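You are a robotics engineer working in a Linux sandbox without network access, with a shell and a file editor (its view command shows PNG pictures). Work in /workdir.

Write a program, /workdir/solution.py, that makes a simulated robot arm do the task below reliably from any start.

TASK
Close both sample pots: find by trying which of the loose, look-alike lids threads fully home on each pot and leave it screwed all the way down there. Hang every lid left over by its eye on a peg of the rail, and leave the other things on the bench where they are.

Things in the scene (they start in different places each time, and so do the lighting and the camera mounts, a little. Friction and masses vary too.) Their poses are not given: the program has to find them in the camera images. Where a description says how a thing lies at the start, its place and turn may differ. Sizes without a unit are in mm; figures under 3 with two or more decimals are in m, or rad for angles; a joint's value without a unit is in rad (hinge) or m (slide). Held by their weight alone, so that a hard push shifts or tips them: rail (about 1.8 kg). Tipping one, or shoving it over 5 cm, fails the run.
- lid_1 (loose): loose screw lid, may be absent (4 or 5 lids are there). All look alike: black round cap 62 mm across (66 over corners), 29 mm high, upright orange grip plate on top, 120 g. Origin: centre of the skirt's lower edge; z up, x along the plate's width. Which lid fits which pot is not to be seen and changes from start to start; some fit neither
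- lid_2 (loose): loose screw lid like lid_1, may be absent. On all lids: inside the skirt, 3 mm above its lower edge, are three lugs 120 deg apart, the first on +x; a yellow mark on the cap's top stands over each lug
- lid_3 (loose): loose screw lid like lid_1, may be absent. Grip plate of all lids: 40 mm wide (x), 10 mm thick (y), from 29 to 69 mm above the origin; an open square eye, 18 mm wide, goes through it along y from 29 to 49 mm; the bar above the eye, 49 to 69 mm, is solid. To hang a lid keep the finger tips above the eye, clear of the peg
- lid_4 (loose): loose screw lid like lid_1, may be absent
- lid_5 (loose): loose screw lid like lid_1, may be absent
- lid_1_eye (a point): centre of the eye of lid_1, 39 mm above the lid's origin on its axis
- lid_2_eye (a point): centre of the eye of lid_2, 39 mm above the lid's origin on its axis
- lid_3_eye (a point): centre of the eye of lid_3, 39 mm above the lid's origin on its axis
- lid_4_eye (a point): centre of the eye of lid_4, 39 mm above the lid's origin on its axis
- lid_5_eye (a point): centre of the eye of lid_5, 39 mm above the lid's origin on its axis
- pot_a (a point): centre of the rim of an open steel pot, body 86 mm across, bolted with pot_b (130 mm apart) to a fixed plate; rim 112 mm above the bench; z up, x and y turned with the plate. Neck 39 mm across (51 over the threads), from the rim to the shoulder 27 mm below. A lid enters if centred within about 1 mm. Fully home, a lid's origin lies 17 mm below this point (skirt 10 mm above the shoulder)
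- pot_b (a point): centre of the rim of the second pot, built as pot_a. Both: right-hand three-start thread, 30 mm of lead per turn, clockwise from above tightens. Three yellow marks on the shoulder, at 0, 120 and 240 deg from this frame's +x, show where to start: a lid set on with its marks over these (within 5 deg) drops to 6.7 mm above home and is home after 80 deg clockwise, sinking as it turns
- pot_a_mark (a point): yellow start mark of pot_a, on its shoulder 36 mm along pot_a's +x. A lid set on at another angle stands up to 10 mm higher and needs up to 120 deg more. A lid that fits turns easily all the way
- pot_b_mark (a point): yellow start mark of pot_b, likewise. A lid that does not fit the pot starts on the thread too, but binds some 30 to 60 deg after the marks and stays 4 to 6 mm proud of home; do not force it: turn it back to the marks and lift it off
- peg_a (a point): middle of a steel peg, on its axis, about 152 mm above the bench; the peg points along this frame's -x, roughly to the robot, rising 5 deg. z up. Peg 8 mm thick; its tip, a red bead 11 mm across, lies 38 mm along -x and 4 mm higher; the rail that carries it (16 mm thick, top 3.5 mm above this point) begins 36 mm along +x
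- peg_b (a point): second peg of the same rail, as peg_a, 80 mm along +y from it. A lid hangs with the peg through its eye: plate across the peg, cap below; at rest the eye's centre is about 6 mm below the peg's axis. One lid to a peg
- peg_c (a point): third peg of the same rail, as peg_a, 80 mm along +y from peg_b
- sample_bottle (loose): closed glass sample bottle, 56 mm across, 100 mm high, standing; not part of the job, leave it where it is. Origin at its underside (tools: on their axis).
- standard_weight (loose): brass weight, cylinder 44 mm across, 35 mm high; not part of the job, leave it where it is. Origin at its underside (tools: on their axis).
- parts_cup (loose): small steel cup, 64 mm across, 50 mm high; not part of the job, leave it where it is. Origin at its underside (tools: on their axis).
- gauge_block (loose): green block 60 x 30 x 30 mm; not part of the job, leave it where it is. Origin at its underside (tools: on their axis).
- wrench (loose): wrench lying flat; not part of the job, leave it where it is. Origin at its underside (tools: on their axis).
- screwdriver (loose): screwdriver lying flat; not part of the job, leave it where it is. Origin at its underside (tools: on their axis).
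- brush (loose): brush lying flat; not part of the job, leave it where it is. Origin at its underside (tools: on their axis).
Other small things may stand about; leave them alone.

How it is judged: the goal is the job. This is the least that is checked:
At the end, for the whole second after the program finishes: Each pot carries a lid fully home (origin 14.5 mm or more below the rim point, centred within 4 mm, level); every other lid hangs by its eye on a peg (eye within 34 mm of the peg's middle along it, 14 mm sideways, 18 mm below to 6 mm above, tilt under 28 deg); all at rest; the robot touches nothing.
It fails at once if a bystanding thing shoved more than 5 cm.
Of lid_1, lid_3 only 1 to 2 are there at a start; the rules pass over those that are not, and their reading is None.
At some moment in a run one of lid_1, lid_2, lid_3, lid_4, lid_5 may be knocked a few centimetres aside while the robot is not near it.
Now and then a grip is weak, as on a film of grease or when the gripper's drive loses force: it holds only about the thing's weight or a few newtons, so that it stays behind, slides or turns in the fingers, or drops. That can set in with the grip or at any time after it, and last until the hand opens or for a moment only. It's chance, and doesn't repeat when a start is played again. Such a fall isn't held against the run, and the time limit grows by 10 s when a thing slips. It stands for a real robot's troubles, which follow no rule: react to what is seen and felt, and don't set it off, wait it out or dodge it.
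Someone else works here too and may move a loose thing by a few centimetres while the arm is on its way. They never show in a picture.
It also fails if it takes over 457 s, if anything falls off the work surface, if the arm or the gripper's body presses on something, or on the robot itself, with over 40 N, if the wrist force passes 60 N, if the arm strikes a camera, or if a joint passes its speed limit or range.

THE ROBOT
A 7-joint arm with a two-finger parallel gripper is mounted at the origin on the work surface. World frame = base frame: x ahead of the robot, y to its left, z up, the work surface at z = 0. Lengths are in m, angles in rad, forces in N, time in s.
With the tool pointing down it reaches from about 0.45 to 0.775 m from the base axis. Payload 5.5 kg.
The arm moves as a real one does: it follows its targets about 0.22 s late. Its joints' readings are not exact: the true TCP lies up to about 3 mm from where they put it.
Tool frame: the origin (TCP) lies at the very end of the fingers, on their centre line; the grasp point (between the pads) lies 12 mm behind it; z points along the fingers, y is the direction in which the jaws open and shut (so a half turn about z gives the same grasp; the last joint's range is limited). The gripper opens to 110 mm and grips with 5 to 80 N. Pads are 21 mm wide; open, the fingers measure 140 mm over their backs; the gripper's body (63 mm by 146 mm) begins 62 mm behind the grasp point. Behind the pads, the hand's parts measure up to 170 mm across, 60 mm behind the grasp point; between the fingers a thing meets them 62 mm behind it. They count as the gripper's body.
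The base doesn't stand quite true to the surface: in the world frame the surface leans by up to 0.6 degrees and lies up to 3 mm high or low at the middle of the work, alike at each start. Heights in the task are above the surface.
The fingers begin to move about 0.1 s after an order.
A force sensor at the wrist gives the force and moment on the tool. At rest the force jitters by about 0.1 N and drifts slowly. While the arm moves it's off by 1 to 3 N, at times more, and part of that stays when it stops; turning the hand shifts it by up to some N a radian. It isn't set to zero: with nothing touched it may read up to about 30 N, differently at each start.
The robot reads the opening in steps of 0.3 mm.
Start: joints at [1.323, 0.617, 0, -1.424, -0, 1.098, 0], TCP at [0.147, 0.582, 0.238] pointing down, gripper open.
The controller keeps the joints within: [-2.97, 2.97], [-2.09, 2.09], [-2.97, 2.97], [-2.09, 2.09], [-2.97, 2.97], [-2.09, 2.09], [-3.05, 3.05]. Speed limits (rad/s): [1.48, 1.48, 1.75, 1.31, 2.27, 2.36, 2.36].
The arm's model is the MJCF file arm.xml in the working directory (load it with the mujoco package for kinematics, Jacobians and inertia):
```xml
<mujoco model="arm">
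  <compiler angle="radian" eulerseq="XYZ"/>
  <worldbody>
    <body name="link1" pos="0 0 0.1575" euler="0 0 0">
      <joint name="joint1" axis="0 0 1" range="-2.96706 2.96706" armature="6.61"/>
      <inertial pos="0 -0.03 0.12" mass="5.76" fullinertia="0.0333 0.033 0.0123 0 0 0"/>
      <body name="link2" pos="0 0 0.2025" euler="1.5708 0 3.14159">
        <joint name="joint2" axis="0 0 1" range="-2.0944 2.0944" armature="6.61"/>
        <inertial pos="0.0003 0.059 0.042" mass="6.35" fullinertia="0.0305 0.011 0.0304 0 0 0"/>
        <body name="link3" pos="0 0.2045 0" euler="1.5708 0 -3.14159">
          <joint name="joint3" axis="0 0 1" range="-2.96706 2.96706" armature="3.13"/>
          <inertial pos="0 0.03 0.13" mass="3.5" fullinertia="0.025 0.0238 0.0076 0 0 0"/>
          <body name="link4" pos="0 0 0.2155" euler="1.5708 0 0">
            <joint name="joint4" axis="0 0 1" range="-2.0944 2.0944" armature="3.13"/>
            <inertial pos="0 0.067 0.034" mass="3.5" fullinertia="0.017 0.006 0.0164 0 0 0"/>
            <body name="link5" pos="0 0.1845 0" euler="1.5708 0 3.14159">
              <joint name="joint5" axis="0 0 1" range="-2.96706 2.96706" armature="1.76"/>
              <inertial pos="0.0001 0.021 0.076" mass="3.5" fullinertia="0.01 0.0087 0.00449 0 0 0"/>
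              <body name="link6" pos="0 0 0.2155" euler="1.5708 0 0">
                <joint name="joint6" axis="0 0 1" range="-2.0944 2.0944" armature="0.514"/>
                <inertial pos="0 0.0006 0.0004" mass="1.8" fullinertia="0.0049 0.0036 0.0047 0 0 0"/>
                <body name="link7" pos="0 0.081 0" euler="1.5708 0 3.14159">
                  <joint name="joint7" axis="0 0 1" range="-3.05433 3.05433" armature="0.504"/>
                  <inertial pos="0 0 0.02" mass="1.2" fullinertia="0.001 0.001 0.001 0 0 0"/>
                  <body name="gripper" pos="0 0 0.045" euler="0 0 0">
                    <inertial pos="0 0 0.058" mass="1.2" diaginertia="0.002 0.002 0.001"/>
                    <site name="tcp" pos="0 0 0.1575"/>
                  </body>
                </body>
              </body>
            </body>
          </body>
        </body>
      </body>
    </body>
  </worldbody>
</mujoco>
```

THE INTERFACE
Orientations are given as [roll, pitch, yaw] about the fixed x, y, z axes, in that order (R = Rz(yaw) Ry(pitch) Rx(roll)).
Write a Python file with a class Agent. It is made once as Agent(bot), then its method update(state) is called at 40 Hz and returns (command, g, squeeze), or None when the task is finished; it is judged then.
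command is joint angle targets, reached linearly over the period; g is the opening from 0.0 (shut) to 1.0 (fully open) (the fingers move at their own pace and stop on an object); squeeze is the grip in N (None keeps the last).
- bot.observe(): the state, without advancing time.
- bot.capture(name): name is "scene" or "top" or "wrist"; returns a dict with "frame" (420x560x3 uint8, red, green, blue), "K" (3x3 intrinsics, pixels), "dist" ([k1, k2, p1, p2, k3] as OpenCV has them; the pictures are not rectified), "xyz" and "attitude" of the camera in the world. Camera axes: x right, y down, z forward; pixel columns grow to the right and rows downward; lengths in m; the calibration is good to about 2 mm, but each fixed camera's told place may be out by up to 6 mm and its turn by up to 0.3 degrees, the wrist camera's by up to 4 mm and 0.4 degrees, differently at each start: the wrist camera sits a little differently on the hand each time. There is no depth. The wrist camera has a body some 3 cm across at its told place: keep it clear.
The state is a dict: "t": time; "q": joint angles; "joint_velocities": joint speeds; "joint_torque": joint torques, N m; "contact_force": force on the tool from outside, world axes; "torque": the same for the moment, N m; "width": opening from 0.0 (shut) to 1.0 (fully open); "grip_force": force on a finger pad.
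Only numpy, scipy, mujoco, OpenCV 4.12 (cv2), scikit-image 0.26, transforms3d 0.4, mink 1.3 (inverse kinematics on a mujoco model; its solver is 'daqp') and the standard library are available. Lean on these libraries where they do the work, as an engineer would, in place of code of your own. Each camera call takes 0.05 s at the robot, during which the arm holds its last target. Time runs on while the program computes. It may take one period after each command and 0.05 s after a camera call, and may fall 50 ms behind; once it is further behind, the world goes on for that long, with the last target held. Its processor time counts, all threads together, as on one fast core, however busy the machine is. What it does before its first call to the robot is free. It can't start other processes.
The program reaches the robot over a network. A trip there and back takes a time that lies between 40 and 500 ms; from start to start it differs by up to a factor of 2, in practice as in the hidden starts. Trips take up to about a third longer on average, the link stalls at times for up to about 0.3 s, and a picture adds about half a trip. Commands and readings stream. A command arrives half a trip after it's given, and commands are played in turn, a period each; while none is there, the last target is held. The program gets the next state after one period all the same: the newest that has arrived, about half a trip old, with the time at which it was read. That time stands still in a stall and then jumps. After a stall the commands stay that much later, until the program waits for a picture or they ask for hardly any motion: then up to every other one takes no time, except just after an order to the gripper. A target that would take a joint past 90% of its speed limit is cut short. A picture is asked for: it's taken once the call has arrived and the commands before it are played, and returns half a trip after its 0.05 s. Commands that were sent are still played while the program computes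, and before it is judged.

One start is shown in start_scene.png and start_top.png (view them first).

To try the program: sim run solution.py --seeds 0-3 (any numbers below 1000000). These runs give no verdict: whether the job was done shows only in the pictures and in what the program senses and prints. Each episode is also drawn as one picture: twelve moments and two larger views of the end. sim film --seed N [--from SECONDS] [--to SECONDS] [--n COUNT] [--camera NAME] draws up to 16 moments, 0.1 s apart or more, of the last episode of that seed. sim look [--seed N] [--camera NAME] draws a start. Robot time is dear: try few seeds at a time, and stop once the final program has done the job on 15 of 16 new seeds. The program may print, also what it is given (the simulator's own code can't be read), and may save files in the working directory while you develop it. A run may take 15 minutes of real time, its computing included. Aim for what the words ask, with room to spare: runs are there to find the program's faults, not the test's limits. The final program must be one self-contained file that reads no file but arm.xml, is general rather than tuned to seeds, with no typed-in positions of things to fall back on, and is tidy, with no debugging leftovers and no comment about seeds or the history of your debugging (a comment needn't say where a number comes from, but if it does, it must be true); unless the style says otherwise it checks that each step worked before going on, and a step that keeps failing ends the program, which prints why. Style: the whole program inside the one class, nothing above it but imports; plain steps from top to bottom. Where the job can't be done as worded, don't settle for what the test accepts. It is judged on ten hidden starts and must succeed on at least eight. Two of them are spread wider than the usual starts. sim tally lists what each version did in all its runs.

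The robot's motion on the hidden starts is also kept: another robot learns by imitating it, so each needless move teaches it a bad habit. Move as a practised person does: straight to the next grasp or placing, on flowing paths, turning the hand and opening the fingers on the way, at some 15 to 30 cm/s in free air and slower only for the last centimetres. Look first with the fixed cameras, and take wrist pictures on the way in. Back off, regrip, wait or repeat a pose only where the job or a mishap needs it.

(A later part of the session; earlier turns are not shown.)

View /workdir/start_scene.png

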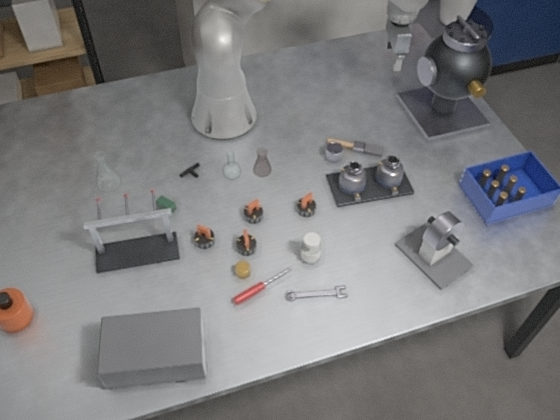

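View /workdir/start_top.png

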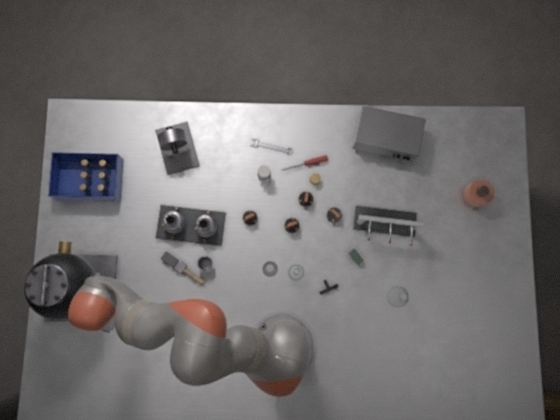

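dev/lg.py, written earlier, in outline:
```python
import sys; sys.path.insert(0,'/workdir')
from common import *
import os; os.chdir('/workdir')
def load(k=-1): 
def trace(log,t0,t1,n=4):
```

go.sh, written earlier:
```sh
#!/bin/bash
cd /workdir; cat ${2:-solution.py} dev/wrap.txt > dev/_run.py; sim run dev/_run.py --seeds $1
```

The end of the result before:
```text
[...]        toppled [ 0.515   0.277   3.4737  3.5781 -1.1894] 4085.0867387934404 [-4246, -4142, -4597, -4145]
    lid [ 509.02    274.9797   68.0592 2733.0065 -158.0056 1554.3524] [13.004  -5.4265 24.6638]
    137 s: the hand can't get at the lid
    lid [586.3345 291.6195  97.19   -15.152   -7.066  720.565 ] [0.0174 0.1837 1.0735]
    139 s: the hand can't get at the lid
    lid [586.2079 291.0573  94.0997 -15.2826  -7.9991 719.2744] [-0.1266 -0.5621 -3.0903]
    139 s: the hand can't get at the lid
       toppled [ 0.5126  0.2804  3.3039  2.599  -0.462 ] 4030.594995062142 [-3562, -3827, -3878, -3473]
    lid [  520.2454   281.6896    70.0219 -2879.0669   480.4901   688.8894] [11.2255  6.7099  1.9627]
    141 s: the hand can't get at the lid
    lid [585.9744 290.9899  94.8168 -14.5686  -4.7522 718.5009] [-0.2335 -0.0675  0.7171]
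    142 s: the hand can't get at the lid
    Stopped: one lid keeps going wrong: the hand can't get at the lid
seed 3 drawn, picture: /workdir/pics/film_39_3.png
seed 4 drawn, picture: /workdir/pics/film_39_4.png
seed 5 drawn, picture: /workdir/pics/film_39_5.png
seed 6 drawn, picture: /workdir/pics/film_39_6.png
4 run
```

```bash
cd /workdir/dev; python -c "
from lg import *
log,p=load('41a5')
def tr(a,b,n):
  L=[l for l in log if a<l['st']['t']<b]; s0=L[0]['st']
  for l in L[::n]:
    s=l['st']; print('%.2f'%s['t'],'q7 %.1f'%np.degrees(s['q'][6]-s0['q'][6]),'Mz %.3f'%(s['torque']-s0['torque'])[2],'jt7 %.3f'%(s['joint_torque']-s0['joint_torque'])[6],(s['contact_force']-s0['contact_force']).round(1),round(s['width']*110,1),s['grip_force'],l['w'][4:])
tr(112.5,118.5,6); print(); tr(46,52,6); print(); trace(log,12.5,16.5,8)
"
```

```text
112.51 q7 0.0 Mz 0.000 jt7 0.000 [0. 0. 0.] 9.9 15.980165898799896 put_away/set_on/step
112.65 q7 -0.0 Mz -0.001 jt7 0.014 [-0.3 -0.2 -0.1] 9.9 15.98020613193512 put_away/set_on/step
112.81 q7 -0.0 Mz -0.005 jt7 -0.003 [ 0.1 -0.1 -0.5] 9.9 15.980157852172852 put_away/set_on/step
112.94 q7 -0.0 Mz -0.007 jt7 -0.012 [-0.1  0.2 -0.3] 9.9 15.98005324602127 put_away/set_on/step
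113.08 q7 -0.0 Mz -0.015 jt7 0.013 [-0.2  0.1 -0.5] 9.9 15.980205237865448 put_away/set_on/step
113.26 q7 -0.0 Mz -0.013 jt7 -0.023 [ 0.1  0.1 -0.4] 9.9 15.980109572410583 put_away/set_on/step
113.41 q7 -0.0 Mz -0.006 jt7 0.012 [-0.2  0.1 -0.4] 9.9 15.980004966259003 put_away/set_on/step
113.55 q7 -0.0 Mz -0.007 jt7 -0.005 [-0.1 -0.  -0.5] 9.9 15.980161428451538 put_away/set_on/step
113.70 q7 -0.0 Mz -0.011 jt7 0.004 [-0.4 -0.1  0.7] 9.9 15.981274545192719 put_away/set_on/step
113.85 q7 -0.0 Mz -0.027 jt7 -0.003 [-1.  -0.4  4. ] 9.9 15.986433327198029 put_away/screw_down/step
114.00 q7 -0.0 Mz -0.034 jt7 -0.022 [-1.6 -0.7  9.1] 9.9 15.990982353687286 put_away/screw_down/step
114.15 q7 -0.0 Mz -0.050 jt7 -0.049 [-2.6 -1.3 15.1] 9.9 15.996769666671753 put_away/screw_down/step
114.28 q7 0.3 Mz -0.007 jt7 0.844 [-0.7 -0.4  5.9] 9.9 15.986546874046326 put_away/screw_down/step
114.46 q7 3.6 Mz 0.010 jt7 0.242 [-0.3 -0.3  0.3] 9.9 15.980383157730103 put_away/screw_down/step
114.50 q7 4.6 Mz 0.012 jt7 0.124 [-0.2 -0.4 -0.4] 9.9 15.979996919631958 put_away/screw_down/step
114.76 q7 11.5 Mz 0.008 jt7 -0.784 [ 0.1 -0.  -0.2] 9.9 15.980131030082703 put_away/screw_down/step
114.88 q7 13.7 Mz 0.032 jt7 0.281 [ 0.1  0.2 -0.2] 9.9 15.980174839496613 put_away/screw_down/step
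115.06 q7 17.1 Mz 0.050 jt7 0.217 [ 0.1  0.  -0.1] 9.9 15.980083644390106 put_away/screw_down/step
115.20 q7 20.8 Mz 0.042 jt7 0.044 [ 0.   0.5 -0.5] 9.9 15.980126559734344 put_away/screw_down/step
115.36 q7 25.1 Mz 0.082 jt7 0.004 [-0.1 -0.1 -0.4] 9.9 15.980093479156494 put_away/screw_down/step
115.51 q7 29.3 Mz 0.080 jt7 -0.019 [-0.1 -0.3 -0.2] 9.9 15.98009169101715 put_away/screw_down/step
115.66 q7 33.5 Mz 0.106 jt7 -0.004 [-0.3 -0.2 -0.3] 9.9 15.980034470558167 put_away/screw_down/step
115.79 q7 37.3 Mz 0.118 jt7 -0.019 [ 0.  -0.1  0.1] 9.9 15.980128347873688 put_away/screw_down/step
115.95 q7 41.8 Mz 0.143 jt7 -0.040 [-0.1 -0.1 -0.5] 9.9 15.980089902877808 put_away/screw_down/step
116.11 q7 46.2 Mz 0.141 jt7 -0.032 [ 0.1 -0.4  0.1] 9.9 15.980075597763062 put_away/screw_down/step
116.23 q7 49.8 Mz 0.155 jt7 -0.015 [ 0.4 -0.6 -0. ] 9.9 15.98009705543518 put_away/screw_down/step
116.38 q7 53.8 Mz 0.182 jt7 -0.008 [-0.  -0.4 -0.7] 9.9 15.980103313922882 put_away/screw_down/step
116.55 q7 58.7 Mz 0.197 jt7 -0.034 [ 0.4 -0.4 -0.5] 9.9 15.980125665664673 let_go/release/wait
116.71 q7 63.2 Mz 0.218 jt7 -0.002 [-0.1 -0.1 -0.8] 9.9 15.98008006811142 let_go/release/move/step
116.85 q7 67.2 Mz 0.245 jt7 -0.034 [-0.  -0.2  0. ] 9.9 15.980145335197449 let_go/release/move/step
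117.01 q7 71.6 Mz 0.250 jt7 -0.843 [-0.2 -0.5  0.5] 10.4 0.0 let_go/release/move/step
117.12 q7 73.5 Mz 0.245 jt7 -0.594 [ 0.6 -0.6  1. ] 35.2 0.0 let_go/release/move/step
117.31 q7 74.4 Mz 0.276 jt7 -0.131 [-0.3  0.2 -0.7] 40.0 0.0 pick/look_at/travel/move/step
117.46 q7 74.6 Mz 0.263 jt7 -0.017 [0.2 0.1 0.4] 40.0 0.0 pick/look_at/travel/move/step
117.61 q7 74.6 Mz 0.264 jt7 -0.010 [ 1.  -0.3  1.7] 40.0 0.0 pick/look_at/travel/move/step
117.76 q7 74.6 Mz 0.265 jt7 -0.068 [ 0.4 -0.2  1.3] 40.0 0.0 pick/look_at/travel/move/step

46.03 q7 0.0 Mz 0.000 jt7 0.000 [0. 0. 0.] 9.9 15.97870945930481 put_away/set_on/step
46.17 q7 0.0 Mz -0.015 jt7 -0.032 [-1.3 -0.3  5.9] 9.9 15.985899567604065 put_away/screw_down/step
46.33 q7 0.0 Mz -0.025 jt7 -0.034 [-3.  -0.9 14. ] 9.9 15.992487072944641 put_away/screw_down/step
46.48 q7 0.0 Mz -0.029 jt7 0.638 [-3.1 -1.3 16.5] 9.9 15.999880135059357 put_away/screw_down/step
46.63 q7 1.8 Mz 0.021 jt7 0.508 [ 0.1 -0.  -1.4] 9.9 15.984677374362946 put_away/screw_down/step
46.77 q7 5.1 Mz 0.032 jt7 0.145 [ 0.1 -0.6 -3.1] 9.9 15.983168184757233 put_away/screw_down/step
46.93 q7 9.3 Mz 0.046 jt7 0.019 [ 0.4 -0.1 -3.6] 9.9 15.98336398601532 put_away/screw_down/step
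47.08 q7 13.3 Mz 0.062 jt7 -0.005 [ 0.5  0.1 -3. ] 9.9 15.983242392539978 put_away/screw_down/step
47.21 q7 17.1 Mz 0.094 jt7 -0.009 [ 0.2 -0.5 -1.5] 9.9 15.983957648277283 put_away/screw_down/step
47.36 q7 21.3 Mz 0.127 jt7 0.043 [ 0.4 -0.8  2.8] 9.9 15.986785590648651 put_away/screw_down/step
47.53 q7 26.3 Mz 0.200 jt7 -0.110 [-0.5 -0.2  7.8] 9.9 15.991935431957245 put_away/lift_off/step
47.67 q7 30.1 Mz 0.240 jt7 0.143 [-0.4 -1.5 12.5] 9.9 15.996794700622559 put_away/lift_off/step
47.83 q7 34.3 Mz 0.211 jt7 -0.359 [0.8 0.3 6.5] 9.9 15.98970115184784 put_away/lift_off/step
47.93 q7 36.0 Mz 0.164 jt7 -1.114 [ 1.1 -0.4  1.4] 9.9 15.985092222690582 put_away/lift_off/step
47.93 q7 36.0 Mz 0.164 jt7 -1.114 [ 1.1 -0.4  1.4] 9.9 15.985092222690582 put_away/lift_off/step
48.27 q7 28.4 Mz 0.124 jt7 1.331 [-0.3 -0.3 -1.1] 9.9 15.985449850559235 put_away/lift_off/step
48.41 q7 25.7 Mz 0.083 jt7 -1.526 [-0.   0.3 -1.5] 9.9 15.985537469387054 put_away/lift_off/wait
48.58 q7 18.5 Mz 0.086 jt7 -0.580 [ 0.6  0.3 -3.3] 9.9 15.983043909072876 put_away/lift_off/move/step
48.71 q7 11.3 Mz 0.062 jt7 0.520 [-0.  -0.4 -3.1] 9.9 15.983082354068756 put_away/lift_off/move/step
48.88 q7 3.5 Mz 0.024 jt7 1.328 [ 0.4 -0.2 -3.5] 9.9 15.983299612998962 put_away/lift_off/move/step
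49.03 q7 0.9 Mz 0.006 jt7 0.533 [ 0.4  0.3 -3.4] 9.9 15.983540117740631 put_away/lift_off/move/step
49.17 q7 0.2 Mz 0.030 jt7 0.168 [ 0.1 -0.1 -3.2] 9.9 15.983401536941528 put_away/lift_off/move/step
49.33 q7 0.1 Mz -0.001 jt7 0.067 [ 0.5  0.1 -3.6] 9.9 15.983393490314484 put_away/lift_off/move/step
49.48 q7 0.0 Mz 0.017 jt7 0.001 [ 0.1 -0.2 -3.3] 9.9 15.983286201953888 put_away/bring_to/travel/move/step
49.63 q7 0.0 Mz 0.002 jt7 -0.008 [ 0.2  0.1 -3.3] 9.9 15.983460545539856 put_away/bring_to/travel/move/step
49.78 q7 0.0 Mz 0.011 jt7 0.008 [-0.2  0.2 -2.2] 9.9 29.983266592025757 put_away/bring_to/travel/move/step
50.42 q7 3.4 Mz 0.001 jt7 -0.091 [ 0.3  0.7 -3. ] 9.9 29.983275532722473 put_away/bring_to/travel/move/step
50.57 q7 3.5 Mz 0.007 jt7 -0.014 [ 0.4  0.1 -2.7] 9.9 29.983271956443787 put_away/bring_to/travel/move/step
50.71 q7 3.5 Mz 0.007 jt7 -0.007 [ 0.4 -0.2 -2.9] 9.9 15.983378291130066 put_away/bring_to/travel/move/step
50.88 q7 3.6 Mz -0.003 jt7 0.081 [ 0.5 -0.8 -3.1] 9.9 15.983454287052155 put_away/bring_to/travel/move/step
51.03 q7 4.1 Mz -0.003 jt7 0.292 [ 0.6 -1.1 -3. ] 9.9 15.983406007289886 put_away/bring_to/travel/move/step
51.16 q7 5.3 Mz -0.000 jt7 0.143 [ 0.4  0.3 -3.4] 9.9 15.983355939388275 put_away/bring_to/travel/move/step
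51.33 q7 7.5 Mz -0.004 jt7 -0.006 [ 0.3 -0.1 -2.8] 9.9 15.983366668224335 put_away/bring_to/travel/move/step
51.47 q7 9.2 Mz 0.000 jt7 -0.235 [ 0.3  1.4 -2.3] 9.9 15.983543694019318 put_away/bring_to/travel/move/step
51.62 q7 10.5 Mz 0.019 jt7 -0.231 [ 0.3  1.2 -2.8] 9.9 15.983504354953766 put_away/bring_to/travel/move/step
51.78 q7 11.0 Mz 0.007 jt7 -0.083 [ 0.6  0.5 -3.1] 9.9 15.983313918113708 put_away/set_on/step
51.93 q7 11.1 Mz 0.011 jt7 -0.019 [ 0.4  0.5 -2.9] 9.9 15.983283519744873 put_away/set_on/step

 12.50 cmd  -0.0  -0.0  18.4 a -0.0 | meas  -0.0  -0.0  22.7 a -0.0 | F   0.0   0.0   0.0 M  0.000  0.000  0.000 w 9.9 g 14 put_away/set_on/step
 12.69 cmd  -0.0  -0.0  16.0 a -0.0 | meas  -0.0  -0.0  22.0 a -0.0 | F  -0.1  -0.3  -0.2 M -0.017  0.006 -0.001 w 9.9 g 14 put_away/set_on/step
 12.91 cmd  -0.0  -0.0  13.6 a -0.0 | meas  -0.0  -0.0  20.6 a  0.0 | F   0.0   0.1  -0.4 M -0.002  0.015  0.005 w 9.9 g 14 put_away/set_on/step
 13.11 cmd  -0.0  -0.0  11.2 a -0.0 | meas  -0.0  -0.0  18.7 a  0.0 | F  -0.0  -0.1  -0.5 M -0.017  0.025  0.009 w 9.9 g 14 put_away/set_on/step
 13.31 cmd  -0.0  -0.0   9.5 a -0.0 | meas  -0.0  -0.0  16.4 a -0.0 | F   0.1  -0.4  -0.6 M -0.017  0.014 -0.005 w 9.9 g 14 put_away/set_on/step
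 13.50 cmd  -0.0  -0.0   8.7 a -0.0 | meas  -0.0  -0.0  14.1 a  0.0 | F  -0.2   0.1  -0.7 M -0.013  0.024  0.005 w 9.9 g 14 put_away/set_on/step
 13.68 cmd  -0.0  -0.0   8.1 a -0.0 | meas  -0.0  -0.0  12.0 a -0.0 | F   0.0  -0.3  -0.2 M -0.008  0.008 -0.004 w 9.9 g 14 put_away/set_on/step
 13.90 cmd  -0.0  -0.0   7.5 a -0.0 | meas  -0.0  -0.0   9.9 a -0.0 | F  -0.1  -0.2  -0.3 M -0.019  0.010  0.003 w 9.9 g 14 put_away/set_on/step
 14.10 cmd  -0.0  -0.0   6.9 a -0.0 | meas  -0.0  -0.0   8.7 a -0.0 | F  -0.3   0.1  -0.5 M -0.010  0.019  0.009 w 9.9 g 14 put_away/set_on/step
 14.30 cmd  -0.0  -0.0   6.3 a -0.0 | meas  -0.0  -0.0   7.9 a -0.0 | F  -0.1   0.2  -0.4 M  0.004  0.011  0.007 w 9.9 g 14 put_away/set_on/step
 14.51 cmd  -0.0  -0.0   5.7 a -0.0 | meas  -0.0  -0.0   7.2 a  0.0 | F  -0.1   0.3  -0.3 M -0.001  0.016  0.019 w 9.9 g 14 put_away/set_on/step
 14.59 cmd  -0.0  -0.0   5.1 a -0.0 | meas  -0.0  -0.0   7.0 a -0.0 | F  -0.1   0.3  -0.2 M  0.002  0.015  0.017 w 9.9 g 14 put_away/set_on/step
 14.90 cmd  -0.0  -0.0   4.5 a -0.0 | meas  -0.0  -0.0   6.1 a -0.0 | F  -0.2   0.3   0.1 M  0.018  0.003  0.012 w 9.9 g 14 put_away/set_on/step
 15.11 cmd  -0.0  -0.0   3.9 a -0.0 | meas  -0.0  -0.0   5.8 a  0.0 | F  -0.1   0.4   0.5 M  0.011  0.015  0.009 w 9.9 g 14 put_away/set_on/step
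 15.29 cmd  -0.0  -0.0   3.3 a -0.0 | meas   0.0   0.0   5.1 a -0.0 | F  -0.1   0.2   2.1 M -0.002  0.012  0.003 w 9.9 g 14 put_away/set_on/step
 15.50 cmd  -0.0  -0.0   2.7 a -0.0 | meas   0.0   0.0   4.3 a  0.0 | F   0.1   0.2   2.1 M -0.003  0.008 -0.003 w 9.9 g 14 put_away/set_on/step
 15.70 cmd  -0.0  -0.0   2.1 a -0.0 | meas   0.0   0.0   3.7 a  0.0 | F   0.0   0.5   2.1 M -0.007  0.011  0.011 w 9.9 g 14 put_away/set_on/step
 15.90 cmd   0.0   0.0   2.0 a -0.0 | meas   0.0   0.0   3.1 a -0.0 | F   0.3   0.4   1.7 M -0.015  0.009 -0.005 w 9.9 g 14 put_away/set_on/step
 16.11  | F  -0.0   0.3   2.0 M -0.027  0.013  0.006 w 9.9 g 14 let_go/release/move/step
 16.31  | F  -0.1   0.1   1.9 M -0.028  0.010 -0.003 w 9.9 g 14 let_go/release/move/step
```

```bash
cd /workdir && cat -n solution.py | sed -n 1,420p
```

```bash
cd /workdir && cat -n solution.py | sed -n '421,$p'
```

```bash
cd /workdir && cat dev/go.sh dev/wrap.txt dev/drop.txt dev/lg.py dev/ed.py; ls -t data | head; sim tally
```

```text
     1	from itertools import product
     2	from types import SimpleNamespace
     3	
     4	import cv2
     5	import mink
     6	import mujoco
     7	import numpy as np
     8	from scipy import ndimage
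     9	from scipy.optimize import least_squares, minimize
    10	from scipy.spatial.transform import Rotation
    11	
    12	
    13	class Agent:
    14	    """Closes two pots with the lids that fit them and hangs the other lids on the rail.
    15	
    16	    The steps are generators that yield once a control period. A "frame" is a 4x4 transform. A hand
    17	    "pose" is [x, y, z, yaw, tilt]: fingers down, turned by yaw, leaning by tilt about the jaw axis.
    18	    """
    19	
    20	    class Failed(Exception):
    21	        """The job can't go on."""
    22	
    23	    class Mishap(Exception):
    24	        """A step went wrong; the lid has to be found and picked up afresh."""
    25	
    26	    # Arm and hand.
    27	    DT = 0.025
    28	    FAST, TURN = 0.26, 1.7  # m/s and rad/s in free air
    29	    JOINT_SPEED = np.array([1.48, 1.48, 1.75, 1.31, 2.27, 2.36, 2.36])
    30	    STROKE, OPEN = 0.110, 0.040
    31	    FIRM, LIGHT = 30.0, 16.0  # N; in the light grip a lid slides before the wrist is overloaded
    32	    CRUISE = 0.135  # height that clears the things standing about
    33	
    34	    # Lid, pots and rail, each in its own frame.
    35	    THIRDS = np.radians([0, 120, 240])
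    36	    SPOKES = np.c_[np.cos(THIRDS), np.sin(THIRDS), np.zeros(3)]
    37	    GRIP_Z, EYE_Z = 0.052, 0.039
    38	    PLATE = np.array([[x, y, z] for x in (-0.02, 0.02) for y in (-0.005, 0.005) for z in (0.029, 0.069)])
    39	    LID_MARKS = 0.0256 * SPOKES + [0, 0, 0.030]
    40	    RIMS = np.array([[0, -0.065, 0], [0, 0.065, 0]])
    41	    POT_MARKS = (RIMS[:, None] + 0.0368 * SPOKES + [0, 0, -0.027]).reshape(6, 3)
    42	    BOLTS = np.array([[x, y, -0.087] for x in (-0.06, 0.06) for y in (-0.065, 0.065)])
    43	    HOME, SEAT, LEAD = 0.017, 0.0067, 0.030 / (2 * np.pi)  # below the rim, above home, m/rad
    44	    PEGS = np.array([[0, -0.08, 0], [0, 0, 0], [0, 0.08, 0]])
    45	    PEG_RISE = np.tan(np.radians(5))
    46	    BEADS = PEGS + [-0.038, 0, 0.0035]
    47	
    48	    # Plan view of the bench that the top camera's picture is laid on.
    49	    CELL = 0.004
    50	    GRID = np.stack(np.meshgrid(np.arange(0.15, 0.92, CELL), np.arange(-0.72, 0.72, CELL), indexing="ij"), -1)
    51	    RADIUS = np.linalg.norm(GRID, axis=2)
    52	
    53	    def __init__(self, bot):
    54	        self.bot = bot
    55	        model = mujoco.MjModel.from_xml_path("arm.xml")
    56	        self.arm = mink.Configuration(model)
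    57	        self.reach = mink.FrameTask("tcp", "site", position_cost=1.0, orientation_cost=0.3)
    58	        self.elbow_up = mink.PostureTask(model, cost=[0, 0, 0.02, 0, 0, 0, 0])
    59	        self.elbow_up.set_target(np.zeros(7))
    60	        self.limits = [mink.ConfigurationLimit(model, min_distance_from_limits=0.005)]
    61	        self.opening, self.squeeze = self.STROKE, self.FIRM
    62	        self.held = None  # frame of the lid in the hand
    63	        self.camera_fix = np.eye(4)  # true place of the wrist camera, seen from its told place
    64	        self.mark_views, self.bead_views, self.gripped_bars = [], [], []
    65	        self.open_pots, self.free_pegs = [0, 1], [0, 1, 2]
    66	        self.steps = self.job()
    67	
    68	    def update(self, state):
    69	        self.state = state
    70	        try:
    71	            next(self.steps)
    72	        except StopIteration:
    73	            return None
    74	        except self.Failed as why:
    75	            print("Stopped:", why)
    76	            return None
    77	        return self.q, self.opening / self.STROKE, self.squeeze
    78	
    79	    # ------------------------------------------------------------------ the job
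    80	
    81	    def job(self):
    82	        self.q, self.pose = self.state["q"].copy(), self.measured_pose()
    83	        self.survey()
    84	        yield from self.look_at_pots()
    85	        while self.lids:
    86	            lid = min(self.lids, key=self.rank)
    87	            try:
    88	                yield from self.pick(lid)
    89	                yield from self.put_away(lid)
    90	                self.lids = self.others(lid) or self.stray_lids()
    91	            except self.Mishap as what:
    92	                print(f"{self.state['t']:.0f} s: {what}")
    93	                lid.mishaps += 1
    94	                if lid.mishaps > 6:
    95	                    raise self.Failed(f"one lid keeps going wrong: {what}")
    96	                yield from self.let_go(lid)
    97	        if self.open_pots:
    98	            raise self.Failed("no lid was found that fits the open pot")
    99	        print("Done: both pots are closed and the other lids hang on the rail.")
   100	
   101	    def rank(self, lid):
   102	        """First a lid already begun, then one that hung lids would shut in, then the nearest to the pots."""
   103	        x, y, _ = self.apply(np.linalg.inv(self.rail), lid.frame[:3, 3])
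   104	        under_pegs = abs(x) < 0.11 and abs(y) < 0.10
   105	        return lid.put_off, -lid.mishaps, not under_pegs, np.linalg.norm(lid.frame[:2, 3] - self.stand[:2, 3])
   106	
   107	    def others(self, lid):
   108	        return [other for other in self.lids if other is not lid]
   109	
   110	    def look_at_pots(self):
   111	        """On the way to the first lid, see which way round the pots' marks lie."""
   112	        yaw = self.nearest_yaw(self.stand[:3, 3], [self.yaw_of(self.stand) + np.radians(170)])
   113	        self.opening = self.OPEN
   114	        yield from self.move((np.r_[self.stand[:2, 3] + 0.045 * self.heading(yaw), 0.2, yaw, 0], self.FAST))
   115	        view = self.snap("wrist")
   116	        rough = self.stand
   117	        self.stand = max([rough, rough @ self.frame(yaw=np.pi)],
   118	                         key=lambda stand: len(self.pair_up(view, view.marks, self.apply(stand, self.POT_MARKS), 0.035)))
   119	        if self.refine_pots(view, 0.035) < 3:
   120	            raise self.Failed("the marks on the pots are not to be seen")
   121	        # The top camera is out by about the same everywhere.
   122	        error = rough[:3, 3] - self.stand[:3, 3]
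   123	        for frame in [self.rail] + [lid.frame for lid in self.lids]:
   124	            frame[:3, 3] -= error
   125	        self.floor -= error[:2]
   126	
   127	    def put_away(self, lid):
   128	        """Try the lid on each open pot, the nearer first; hang it up if it fits none."""
   129	        untried = [pot for pot in self.open_pots if pot not in lid.tried]
   130	        for pot in sorted(untried, key=lambda pot: np.linalg.norm(self.rim(pot) - self.pose[:3])):
   131	            yaw = yield from self.bring_to(pot)
   132	            yield from self.set_on(pot, yaw)
   133	            if (yield from self.screw_down(pot, yaw)):
   134	                yield from self.release(self.OPEN)
   135	                self.open_pots.remove(pot)
   136	                return
   137	            lid.tried.append(pot)
   138	            yield from self.lift_off(pot, yaw)
   139	        yield from self.hang(lid)
   140	
   141	    # ------------------------------------------------------------------ picking up
   142	
   143	    def pick(self, lid):
   144	        yield from self.look_at(lid)
   145	        if self.grasp_pose(lid) is None:
   146	            yield from self.move_out(lid)
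   147	            yield from self.look_at(lid)
   148	        grasp = self.grasp_pose(lid)
   149	        if grasp is None:
   150	            raise self.Mishap("there is no room for the hand at the lid")
   151	        yield from self.travel(grasp + [0, 0, 0.06, 0, 0], (grasp + [0, 0, 0.035, 0, 0], 0.15), (grasp, 0.09), speed=0.16)
   152	        yield from self.grip(lid, 0.010)
   153	        pot = self.pot_under(lid.frame[:3, 3])
   154	        if pot is not None:
   155	            turned = (self.yaw_of(self.stand) - self.yaw_of(lid.frame) + 0.1) % self.THIRDS[1] - 0.1
   156	            marks = grasp + [0, 0, turned * self.LEAD + 0.0005, turned, 0]
   157	            self.squeeze = self.LIGHT
   158	            yield from self.move((marks, 0.005), (marks + [0, 0, 0.001, 0, 0], 0.005), (marks + [0, 0, 0.04, 0, 0], 0.05))
   159	            self.squeeze = self.FIRM
   160	
   161	    def look_at(self, lid):
   162	        """Come in over the lid and locate it with the wrist camera; if it is not there, look from higher up."""
   163	        self.opening = self.OPEN
   164	        misses = 0
   165	        for _ in range(5):
   166	            spot, grasp = lid.frame[:3, 3], self.grasp_pose(lid)
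   167	            radius, bearing = np.hypot(*spot[:2]), np.arctan2(spot[1], spot[0])
   168	            if misses == 2:
   169	                yaw = self.nearest_yaw(spot, self.pose[3] + np.array([2.9, -2.9]))
   170	            elif grasp is not None:
   171	                yaw = grasp[3]
   172	            elif radius < 0.43:
   173	                yaw = self.nearest_yaw(spot, bearing + np.array([0.5, -0.5]) * np.pi)
   174	            else:
   175	                yaw = next(self.side_grasps(lid), (self.pose,))[0][3]
   176	            over = spot[:2] + (0.045 if grasp is None else 0.015) * self.heading(yaw)  # further back to see what is in the way
   177	            over *= np.clip(np.hypot(*over), 0.415, 0.77) / np.hypot(*over)
   178	            yield from self.travel(np.r_[over, 0.26 if misses else spot[2] + 0.145, yaw, 0])
   179	            view = self.snap("wrist")
   180	            self.refine_pots(view, 0.008)
   181	            self.refine_rail(view)
   182	            if not self.find_lid(view, lid):
   183	                misses += 1
   184	                if misses > 2:
   185	                    break
   186	            elif misses or np.linalg.norm(lid.frame[:3, 3] - spot) > (0.07 if self.upright(lid) else 0.03):
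   187	                misses = 0
   188	            else:
   189	                return
   190	        lid.put_off += 1
   191	        raise self.Mishap("the lid is not to be seen")
   192	
   193	    @staticmethod
   194	    def upright(lid):
   195	        return lid.frame[2, 2] > 0.9
   196	
   197	    def grasp_pose(self, lid):
   198	        """Pose that takes the plate from straight above, or None if the hand has no room there."""
   199	        centre = self.apply(lid.frame, [0, 0, self.GRIP_Z])
   200	        turn = 0 if self.pot_under(lid.frame[:3, 3]) is None else -2.1
   201	        yaws = self.yaws_in_range(centre, self.yaw_of(lid.frame) + np.array([0, np.pi]), turn)
   202	        balls = self.obstacles(but=lid)
   203	        for yaw in yaws if self.upright(lid) else []:
   204	            pose = np.r_[centre[:2] + 0.0015 * self.heading(yaw), centre[2], yaw, 0]
   205	            if self.clear([pose, pose + [0, 0, 0.13, 0, 0]], self.OPEN, balls, np.linalg.inv(self.tool(pose)) @ lid.frame):
   206	                return pose
   207	        return None
   208	
   209	    def side_grasps(self, lid):
   210	        """Other grasps (pose, width of the lid there) that the hand has room for, the easiest first."""
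   211	        bar, cap, axis = self.apply(lid.frame, [0, 0, 0.06]), self.apply(lid.frame, [0, 0, 0.015]), lid.frame[:3, 2]
   212	        options = []  # (awkwardness, point between the pads, yaws, tilt in degrees, width)
   213	        if self.upright(lid):
   214	            cap[2] += 0.009
   215	            for tilt in range(-50, 51, 10):
   216	                options.append((abs(tilt), bar, self.yaw_of(lid.frame) + np.array([0, np.pi]), tilt, 0.010))
   217	                options.append((abs(tilt) + 1, bar, self.yaw_of(lid.frame) + np.array([0.5, 1.5]) * np.pi, tilt, 0.040))
   218	            options += [(abs(tilt) + 25, cap, np.arange(16) * np.pi / 8, tilt, 0.064) for tilt in range(-35, 36, 7)]
   219	        else:  # toppled: take it by the cap, leaning in from the side of the plate
   220	            for tilt in (45, 35, 55, 25, 15, 0):
   221	                options.append((len(options), cap, [np.arctan2(axis[1], axis[0])], -tilt, 0.064))
   222	                options.append((len(options), cap, [np.arctan2(-axis[1], -axis[0])], tilt, 0.064))
   223	        balls = self.obstacles(but=lid)
   224	        for _, centre, yaws, tilt, width in sorted(options, key=lambda option: option[0]):
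   225	            for yaw in self.yaws_in_range(centre, yaws):
   226	                pose = self.backed(np.r_[centre, yaw, np.radians(tilt)], -0.008)
   227	                if self.clear([pose, pose], width + 0.022, balls):
   228	                    yield pose, width
   229	
   230	    def plan_move_out(self, lid):
   231	        """Poses that bring the hand in to the lid, those that carry it to a free spot, and its width in the jaws."""
   232	        balls, spots = self.obstacles(but=lid), self.free_spots(lid, lid.frame[:2, 3])
   233	        spots = spots[:60:2] if self.upright(lid) else spots[::len(spots) // 20 + 1]
   234	        for grasp, width in self.side_grasps(lid):
   235	            held = np.linalg.inv(self.tool(grasp)) @ lid.frame
   236	            level = grasp[4] + np.arctan2(*(self.frame(yaw=-grasp[3]) @ lid.frame)[[0, 2], 2])
   237	            if self.upright(lid):  # swing in and out low down; let go within this tilt, a lid falls flat
   238	                tilt, turns = np.clip(0, level - 0.45, level + 0.45), [0]
   239	                entries = [np.r_[grasp[:2] - np.sign(grasp[4]) * draw * self.heading(grasp[3]), grasp[2] + 0.045, grasp[3], tilt]
   240	                           for draw in (0.045 * np.tan(abs(grasp[4])), 0.05, 0.09)]
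   241	            else:
   242	                tilt, turns = np.clip(0, level - 0.55, level + 0.55), [0, 1, -1, 2, -2]
   243	                entries = [self.backed(grasp, 0.05) + [0, 0, 0.03, 0, 0]]
   244	            for entry in entries:
   245	                way_in = [np.r_[entry[:2], self.pose[2], entry[3:]], entry, grasp]
   246	                if not (self.clear(way_in, width + 0.022, balls) and self.clear([grasp, entry], width, balls, held)):
   247	                    continue
   248	                for lift, turn, spot in product([0, 0.085] if self.upright(lid) else [0.085], turns, spots):
   249	                    place = np.r_[0, 0, 0, grasp[3] + turn, tilt]
   250	                    lowest = (self.tool(place) @ held)[:3, 3] - [0, 0, 0.033 * np.sin(abs(level - tilt))]
   251	                    place[:3] = np.r_[spot, self.bench() + 0.001] - lowest
   252	                    carry = [entry, entry + [0, 0, lift, 0, 0], place + [0, 0, 0.04 + lift, 0, 0], place]
   253	                    if (self.clear([place, self.backed(place, 0.075)], width + 0.022, balls)
   254	                            and self.clear(carry, width, balls, held) and self.solvable(way_in + carry)):
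   255	                        return way_in, carry, width
   256	        lid.put_off += 1
   257	        raise self.Mishap("the hand can't get at the lid")
   258	
   259	    def move_out(self, lid):
   260	        """Take a lid that can't be gripped from above and stand it on free bench nearby."""
   261	        (high, entry, grasp), (_, *carry, place), width = self.plan_move_out(lid)
   262	        self.opening = width + 0.022
   263	        yield from self.move((high, 0.2), (entry, 0.16), (grasp, 0.08))
   264	        yield from self.grip(lid, width)
   265	        yield from self.move((entry, 0.1), *[(pose, 0.18) for pose in carry], (place + [0, 0, 0.018, 0, 0], 0.12))
   266	        yield from self.set_down(lid, place, width + 0.022)
   267	
   268	    def set_down(self, lid, place, opening):
   269	        """The last centimetres. They begin gently, as shut fingers would land on a lid that has just dropped."""
   270	        self.squeeze = self.LIGHT
   271	        yield from self.move((place + [0, 0, 0.0155, 0, 0], 0.007), (place, 0.04))
   272	        yield from self.wait(0.2)
   273	        carried = self.tool(place) @ self.held
   274	        lid.frame = self.frame([*carried[:2, 3], self.bench()], yaw=self.yaw_of(carried))
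   275	        yield from self.release(opening, 0.075)
   276	
   277	    def grip(self, lid, width):
   278	        yield from self.wait(0.3)
   279	        self.opening, self.squeeze = 0.0, self.FIRM
   280	        for _ in range(60):
   281	            yield
   282	            if self.state["grip_force"] > 0.5 * self.FIRM or self.width() < 0.005:
   283	                break
   284	        if abs(self.width() - width) > 0.002 + 0.04 * width:
   285	            yield from self.wait(0.3)
   286	        if abs(self.width() - width) > 0.002 + 0.04 * width:
   287	            yield from self.release(width + 0.03)
   288	            raise self.Mishap("the fingers did not close on the lid")
   289	        self.held = np.linalg.inv(self.tool(self.pose)) @ lid.frame
   290	
   291	    def release(self, opening, back=0.055):
   292	        """Open the fingers and draw the hand back along them."""
   293	        self.opening, self.held = opening, None
   294	        yield from self.wait(0.1)
   295	        yield from self.move((self.backed(self.pose, back), 0.18))
   296	
   297	    # ------------------------------------------------------------------ trying a lid on a pot
   298	
   299	    def bring_to(self, pot):
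   300	        """Carry the lid over the pot, camera ahead, looking at both on the way. Returns the yaw at the marks."""
   301	        def mark_yaws():
   302	            return self.yaw_of(self.stand) + self.THIRDS - self.yaw_of(self.tool(np.zeros(5)) @ self.held)
   303	
   304	        back = (self.pose[:3] - self.rim(pot))[:2]
   305	        yaws = self.yaws_in_range(self.rim(pot), mark_yaws(), 2.3)
   306	        yaw = max(yaws, key=lambda yaw: self.heading(yaw) @ back)
   307	        yield from self.travel(self.on_pot(pot, 0.045, yaw), short=min(0.09, 0.7 * np.linalg.norm(back)))
   308	        view = self.snap("wrist")
   309	        self.check_hold(view)
   310	        yaw = self.nearest_yaw(self.rim(pot), mark_yaws())
   311	        self.squeeze = self.LIGHT
   312	        yield from self.travel(self.on_pot(pot, 0.045, yaw), (self.on_pot(pot, 0.034, yaw), 0.05), (self.on_pot(pot, 0.024, yaw), 0.035), speed=0.17)
   313	        return yaw
   314	
   315	    def set_on(self, pot, yaw):
   316	        """Lower the lid until it is felt on the thread."""
   317	        self.dbg = (self.rim(pot) - [0, 0, self.HOME], yaw)
   318	        height = 0.024
   319	        self.tare()
   320	        while self.force()[2] < 4.5:
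   321	            if self.height_on(pot) > 0.0205:
   322	                self.tare()
   323	            if self.height_on(pot) < 0.003:
   324	                raise self.Mishap("the lid slid in the fingers as it was set on")
   325	            height = max(height - np.interp(height, [0.009, 0.011, 0.019, 0.021], [0.003, 0.012, 0.012, 0.007]) * self.DT, 0.002)
   326	            yield from self.step(self.on_pot(pot, height, yaw))
   327	        proud = self.height_on(pot) + self.force()[2] / 30e3 - self.SEAT
   328	        print('seat', round(proud * 1e3, 1), self.force())
   329	        if proud > 0.006:
   330	            yield from self.move((self.on_pot(pot, 0.04, yaw), 0.06))
   331	            raise self.Mishap("the lid did not enter")
   332	        self.held[2, 3] += proud  # touch tells the lid's depth in the hand better than the camera
   333	
   334	    def screw_down(self, pot, yaw):
   335	        """Turn clockwise, sinking with the thread, until the lid is tight. Returns whether it is home."""
   336	        turn, turned, stop = 0.0, 0.0, None
   337	        while (abs(self.torque()[2]) < 0.15 or turned < 0.1) and self.width() < 0.012:
   338	            if turned > np.radians(128):
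   339	                raise self.Mishap("the lid does not come tight")
   340	            if stop is None and turned > 0.1:
   341	                if self.force()[2] > 5:  # the lid can sink no further; only the thread's play is left to take up
   342	                    stop = self.height_on(pot) + self.force()[2] / 30e3
   343	                    print('bottomed', np.degrees([turn, turned]), round(stop * 1e3, 1), 'Mz', self.torque()[2].round(3), 'drift', (self.unloaded_force - f0).round(1))
   344	                # The sensor drifts slowly as the hand turns.
   345	                self.unloaded_force += np.clip(self.force(), -1.5 * self.DT, 1.5 * self.DT)
   346	                self.unloaded_torque += np.clip(self.torque(), -0.03 * self.DT, 0.03 * self.DT)
   347	            if turn == 0: f0 = self.unloaded_force.copy()
   348	            turn = min(turn + np.radians(28 if stop is None else 14) * self.DT, np.radians(130))
   349	            yield from self.step(self.on_pot(pot, self.SEAT + 0.0006 - turn * self.LEAD if stop is None else stop, yaw - turn))
   350	            turned = yaw - self.measured_pose()[3]
   351	        print('tight', np.degrees([turn, turned]), round(self.height_on(pot) * 1e3, 1), self.force())
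   352	        if turned > np.radians(85) and self.height_on(pot) < 0.002:
   353	            return True
   354	        if turned < np.radians(75) and stop is not None and stop > 0.0025 and self.width() < 0.012:
   355	            return False
   356	        raise self.Mishap("it is not clear whether the lid fits")
   357	
   358	    def lift_off(self, pot, yaw):
   359	        """Turn back to the marks, rising with the thread, and lift the lid off."""
   360	        start, low = yaw - self.pose[3], self.pose[2] - self.on_pot(pot, 0, self.pose[3])[2]
   361	        for share in np.linspace(0, 1, int(start / np.radians(55) / self.DT) + 8):
   362	            turn = start * (1 + np.cos(np.pi * share)) / 2
   363	            yield from self.step(self.on_pot(pot, max(low, self.SEAT + 0.001 - turn * self.LEAD), yaw - turn))
   364	        yield from self.wait(0.15)
   365	        yield from self.move((self.on_pot(pot, 0.016, yaw), 0.03), (self.on_pot(pot, 0.045, yaw), 0.10))
   366	        self.squeeze = self.FIRM
   367	
   368	    def on_pot(self, pot, height, yaw):
   369	        return self.carry_pose(self.rim(pot) + [0, 0, height - self.HOME], yaw)
   370	
   371	    def height_on(self, pot):
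   372	        return (self.tool(self.measured_pose()) @ self.held)[2, 3] - self.rim(pot)[2] + self.HOME
   373	
   374	    def rim(self, pot):
   375	        return self.apply(self.stand, self.RIMS[pot])
   376	
   377	    def pot_under(self, spot):
   378	        return next((pot for pot in self.open_pots if np.linalg.norm(spot - self.rim(pot)) < 0.022), None)
   379	
   380	    def bench(self):
   381	        return self.stand[2, 3] - 0.112
   382	
   383	    # ------------------------------------------------------------------ hanging a lid
   384	
   385	    def hang(self, lid):
   386	        if not self.free_pegs:
   387	            raise self.Failed("a lid fits no open pot and all pegs are taken")
   388	        pegs = self.apply(self.rail, self.PEGS)
   389	        waiting = [other.frame[:3, 3] for other in self.others(lid)]
   390	        peg = max(self.free_pegs, key=lambda peg: min([np.linalg.norm(pegs[peg] - spot) for spot in waiting], default=-np.linalg.norm(pegs[peg] - self.pose[:3])))
   391	        sides = [np.pi / 2, -np.pi / 2] if peg == 1 or len(self.free_pegs) < 3 else [np.pi / 2 * (peg - 1)]
   392	
   393	        def threaded(along, up=0.0008):
   394	            """Pose with the eye at a place along the peg."""
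   395	            eye = self.apply(self.rail, self.PEGS[peg] + [along, 0, up - self.PEG_RISE * along])
   396	            return self.carry_pose(eye - [0, 0, self.EYE_Z], self.nearest_yaw(eye, self.yaw_of(self.rail) + np.array(sides)))
   397	
   398	        yield from self.travel(threaded(-0.105))
   399	        view = self.snap("wrist")
   400	        self.check_hold(view)
   401	        if not self.refine_rail(view):
   402	            raise self.Mishap("the pegs are not to be seen")
   403	        self.tare()
   404	        for pose in self.path((threaded(-0.088), 0.07), (threaded(-0.052), 0.07), (threaded(-0.030), 0.03),
   405	                              (threaded(-0.007), 0.045), (threaded(-0.007, -0.004), 0.02)):
   406	            if np.linalg.norm(self.force()) > 6:
   407	                yield from self.move((threaded(-0.105), 0.08))
   408	                raise self.Mishap("the lid bumped into the peg")
   409	            if self.width() < 0.005:
   410	                break
   411	            yield from self.step(pose)
   412	        yield from self.wait(0.15)
   413	        lid.frame = self.tool(self.pose) @ self.held
   414	        yield from self.release(0.024, 0.06)
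   415	        if not self.hangs_on(self.snap("wrist"), peg):
   416	            lid.frame[2, 3] = self.bench()
   417	            raise self.Mishap("the lid did not stay on the peg")
   418	        self.free_pegs.remove(peg)
   419	
   420	    # ------------------------------------------------------------------ after a mishap
```

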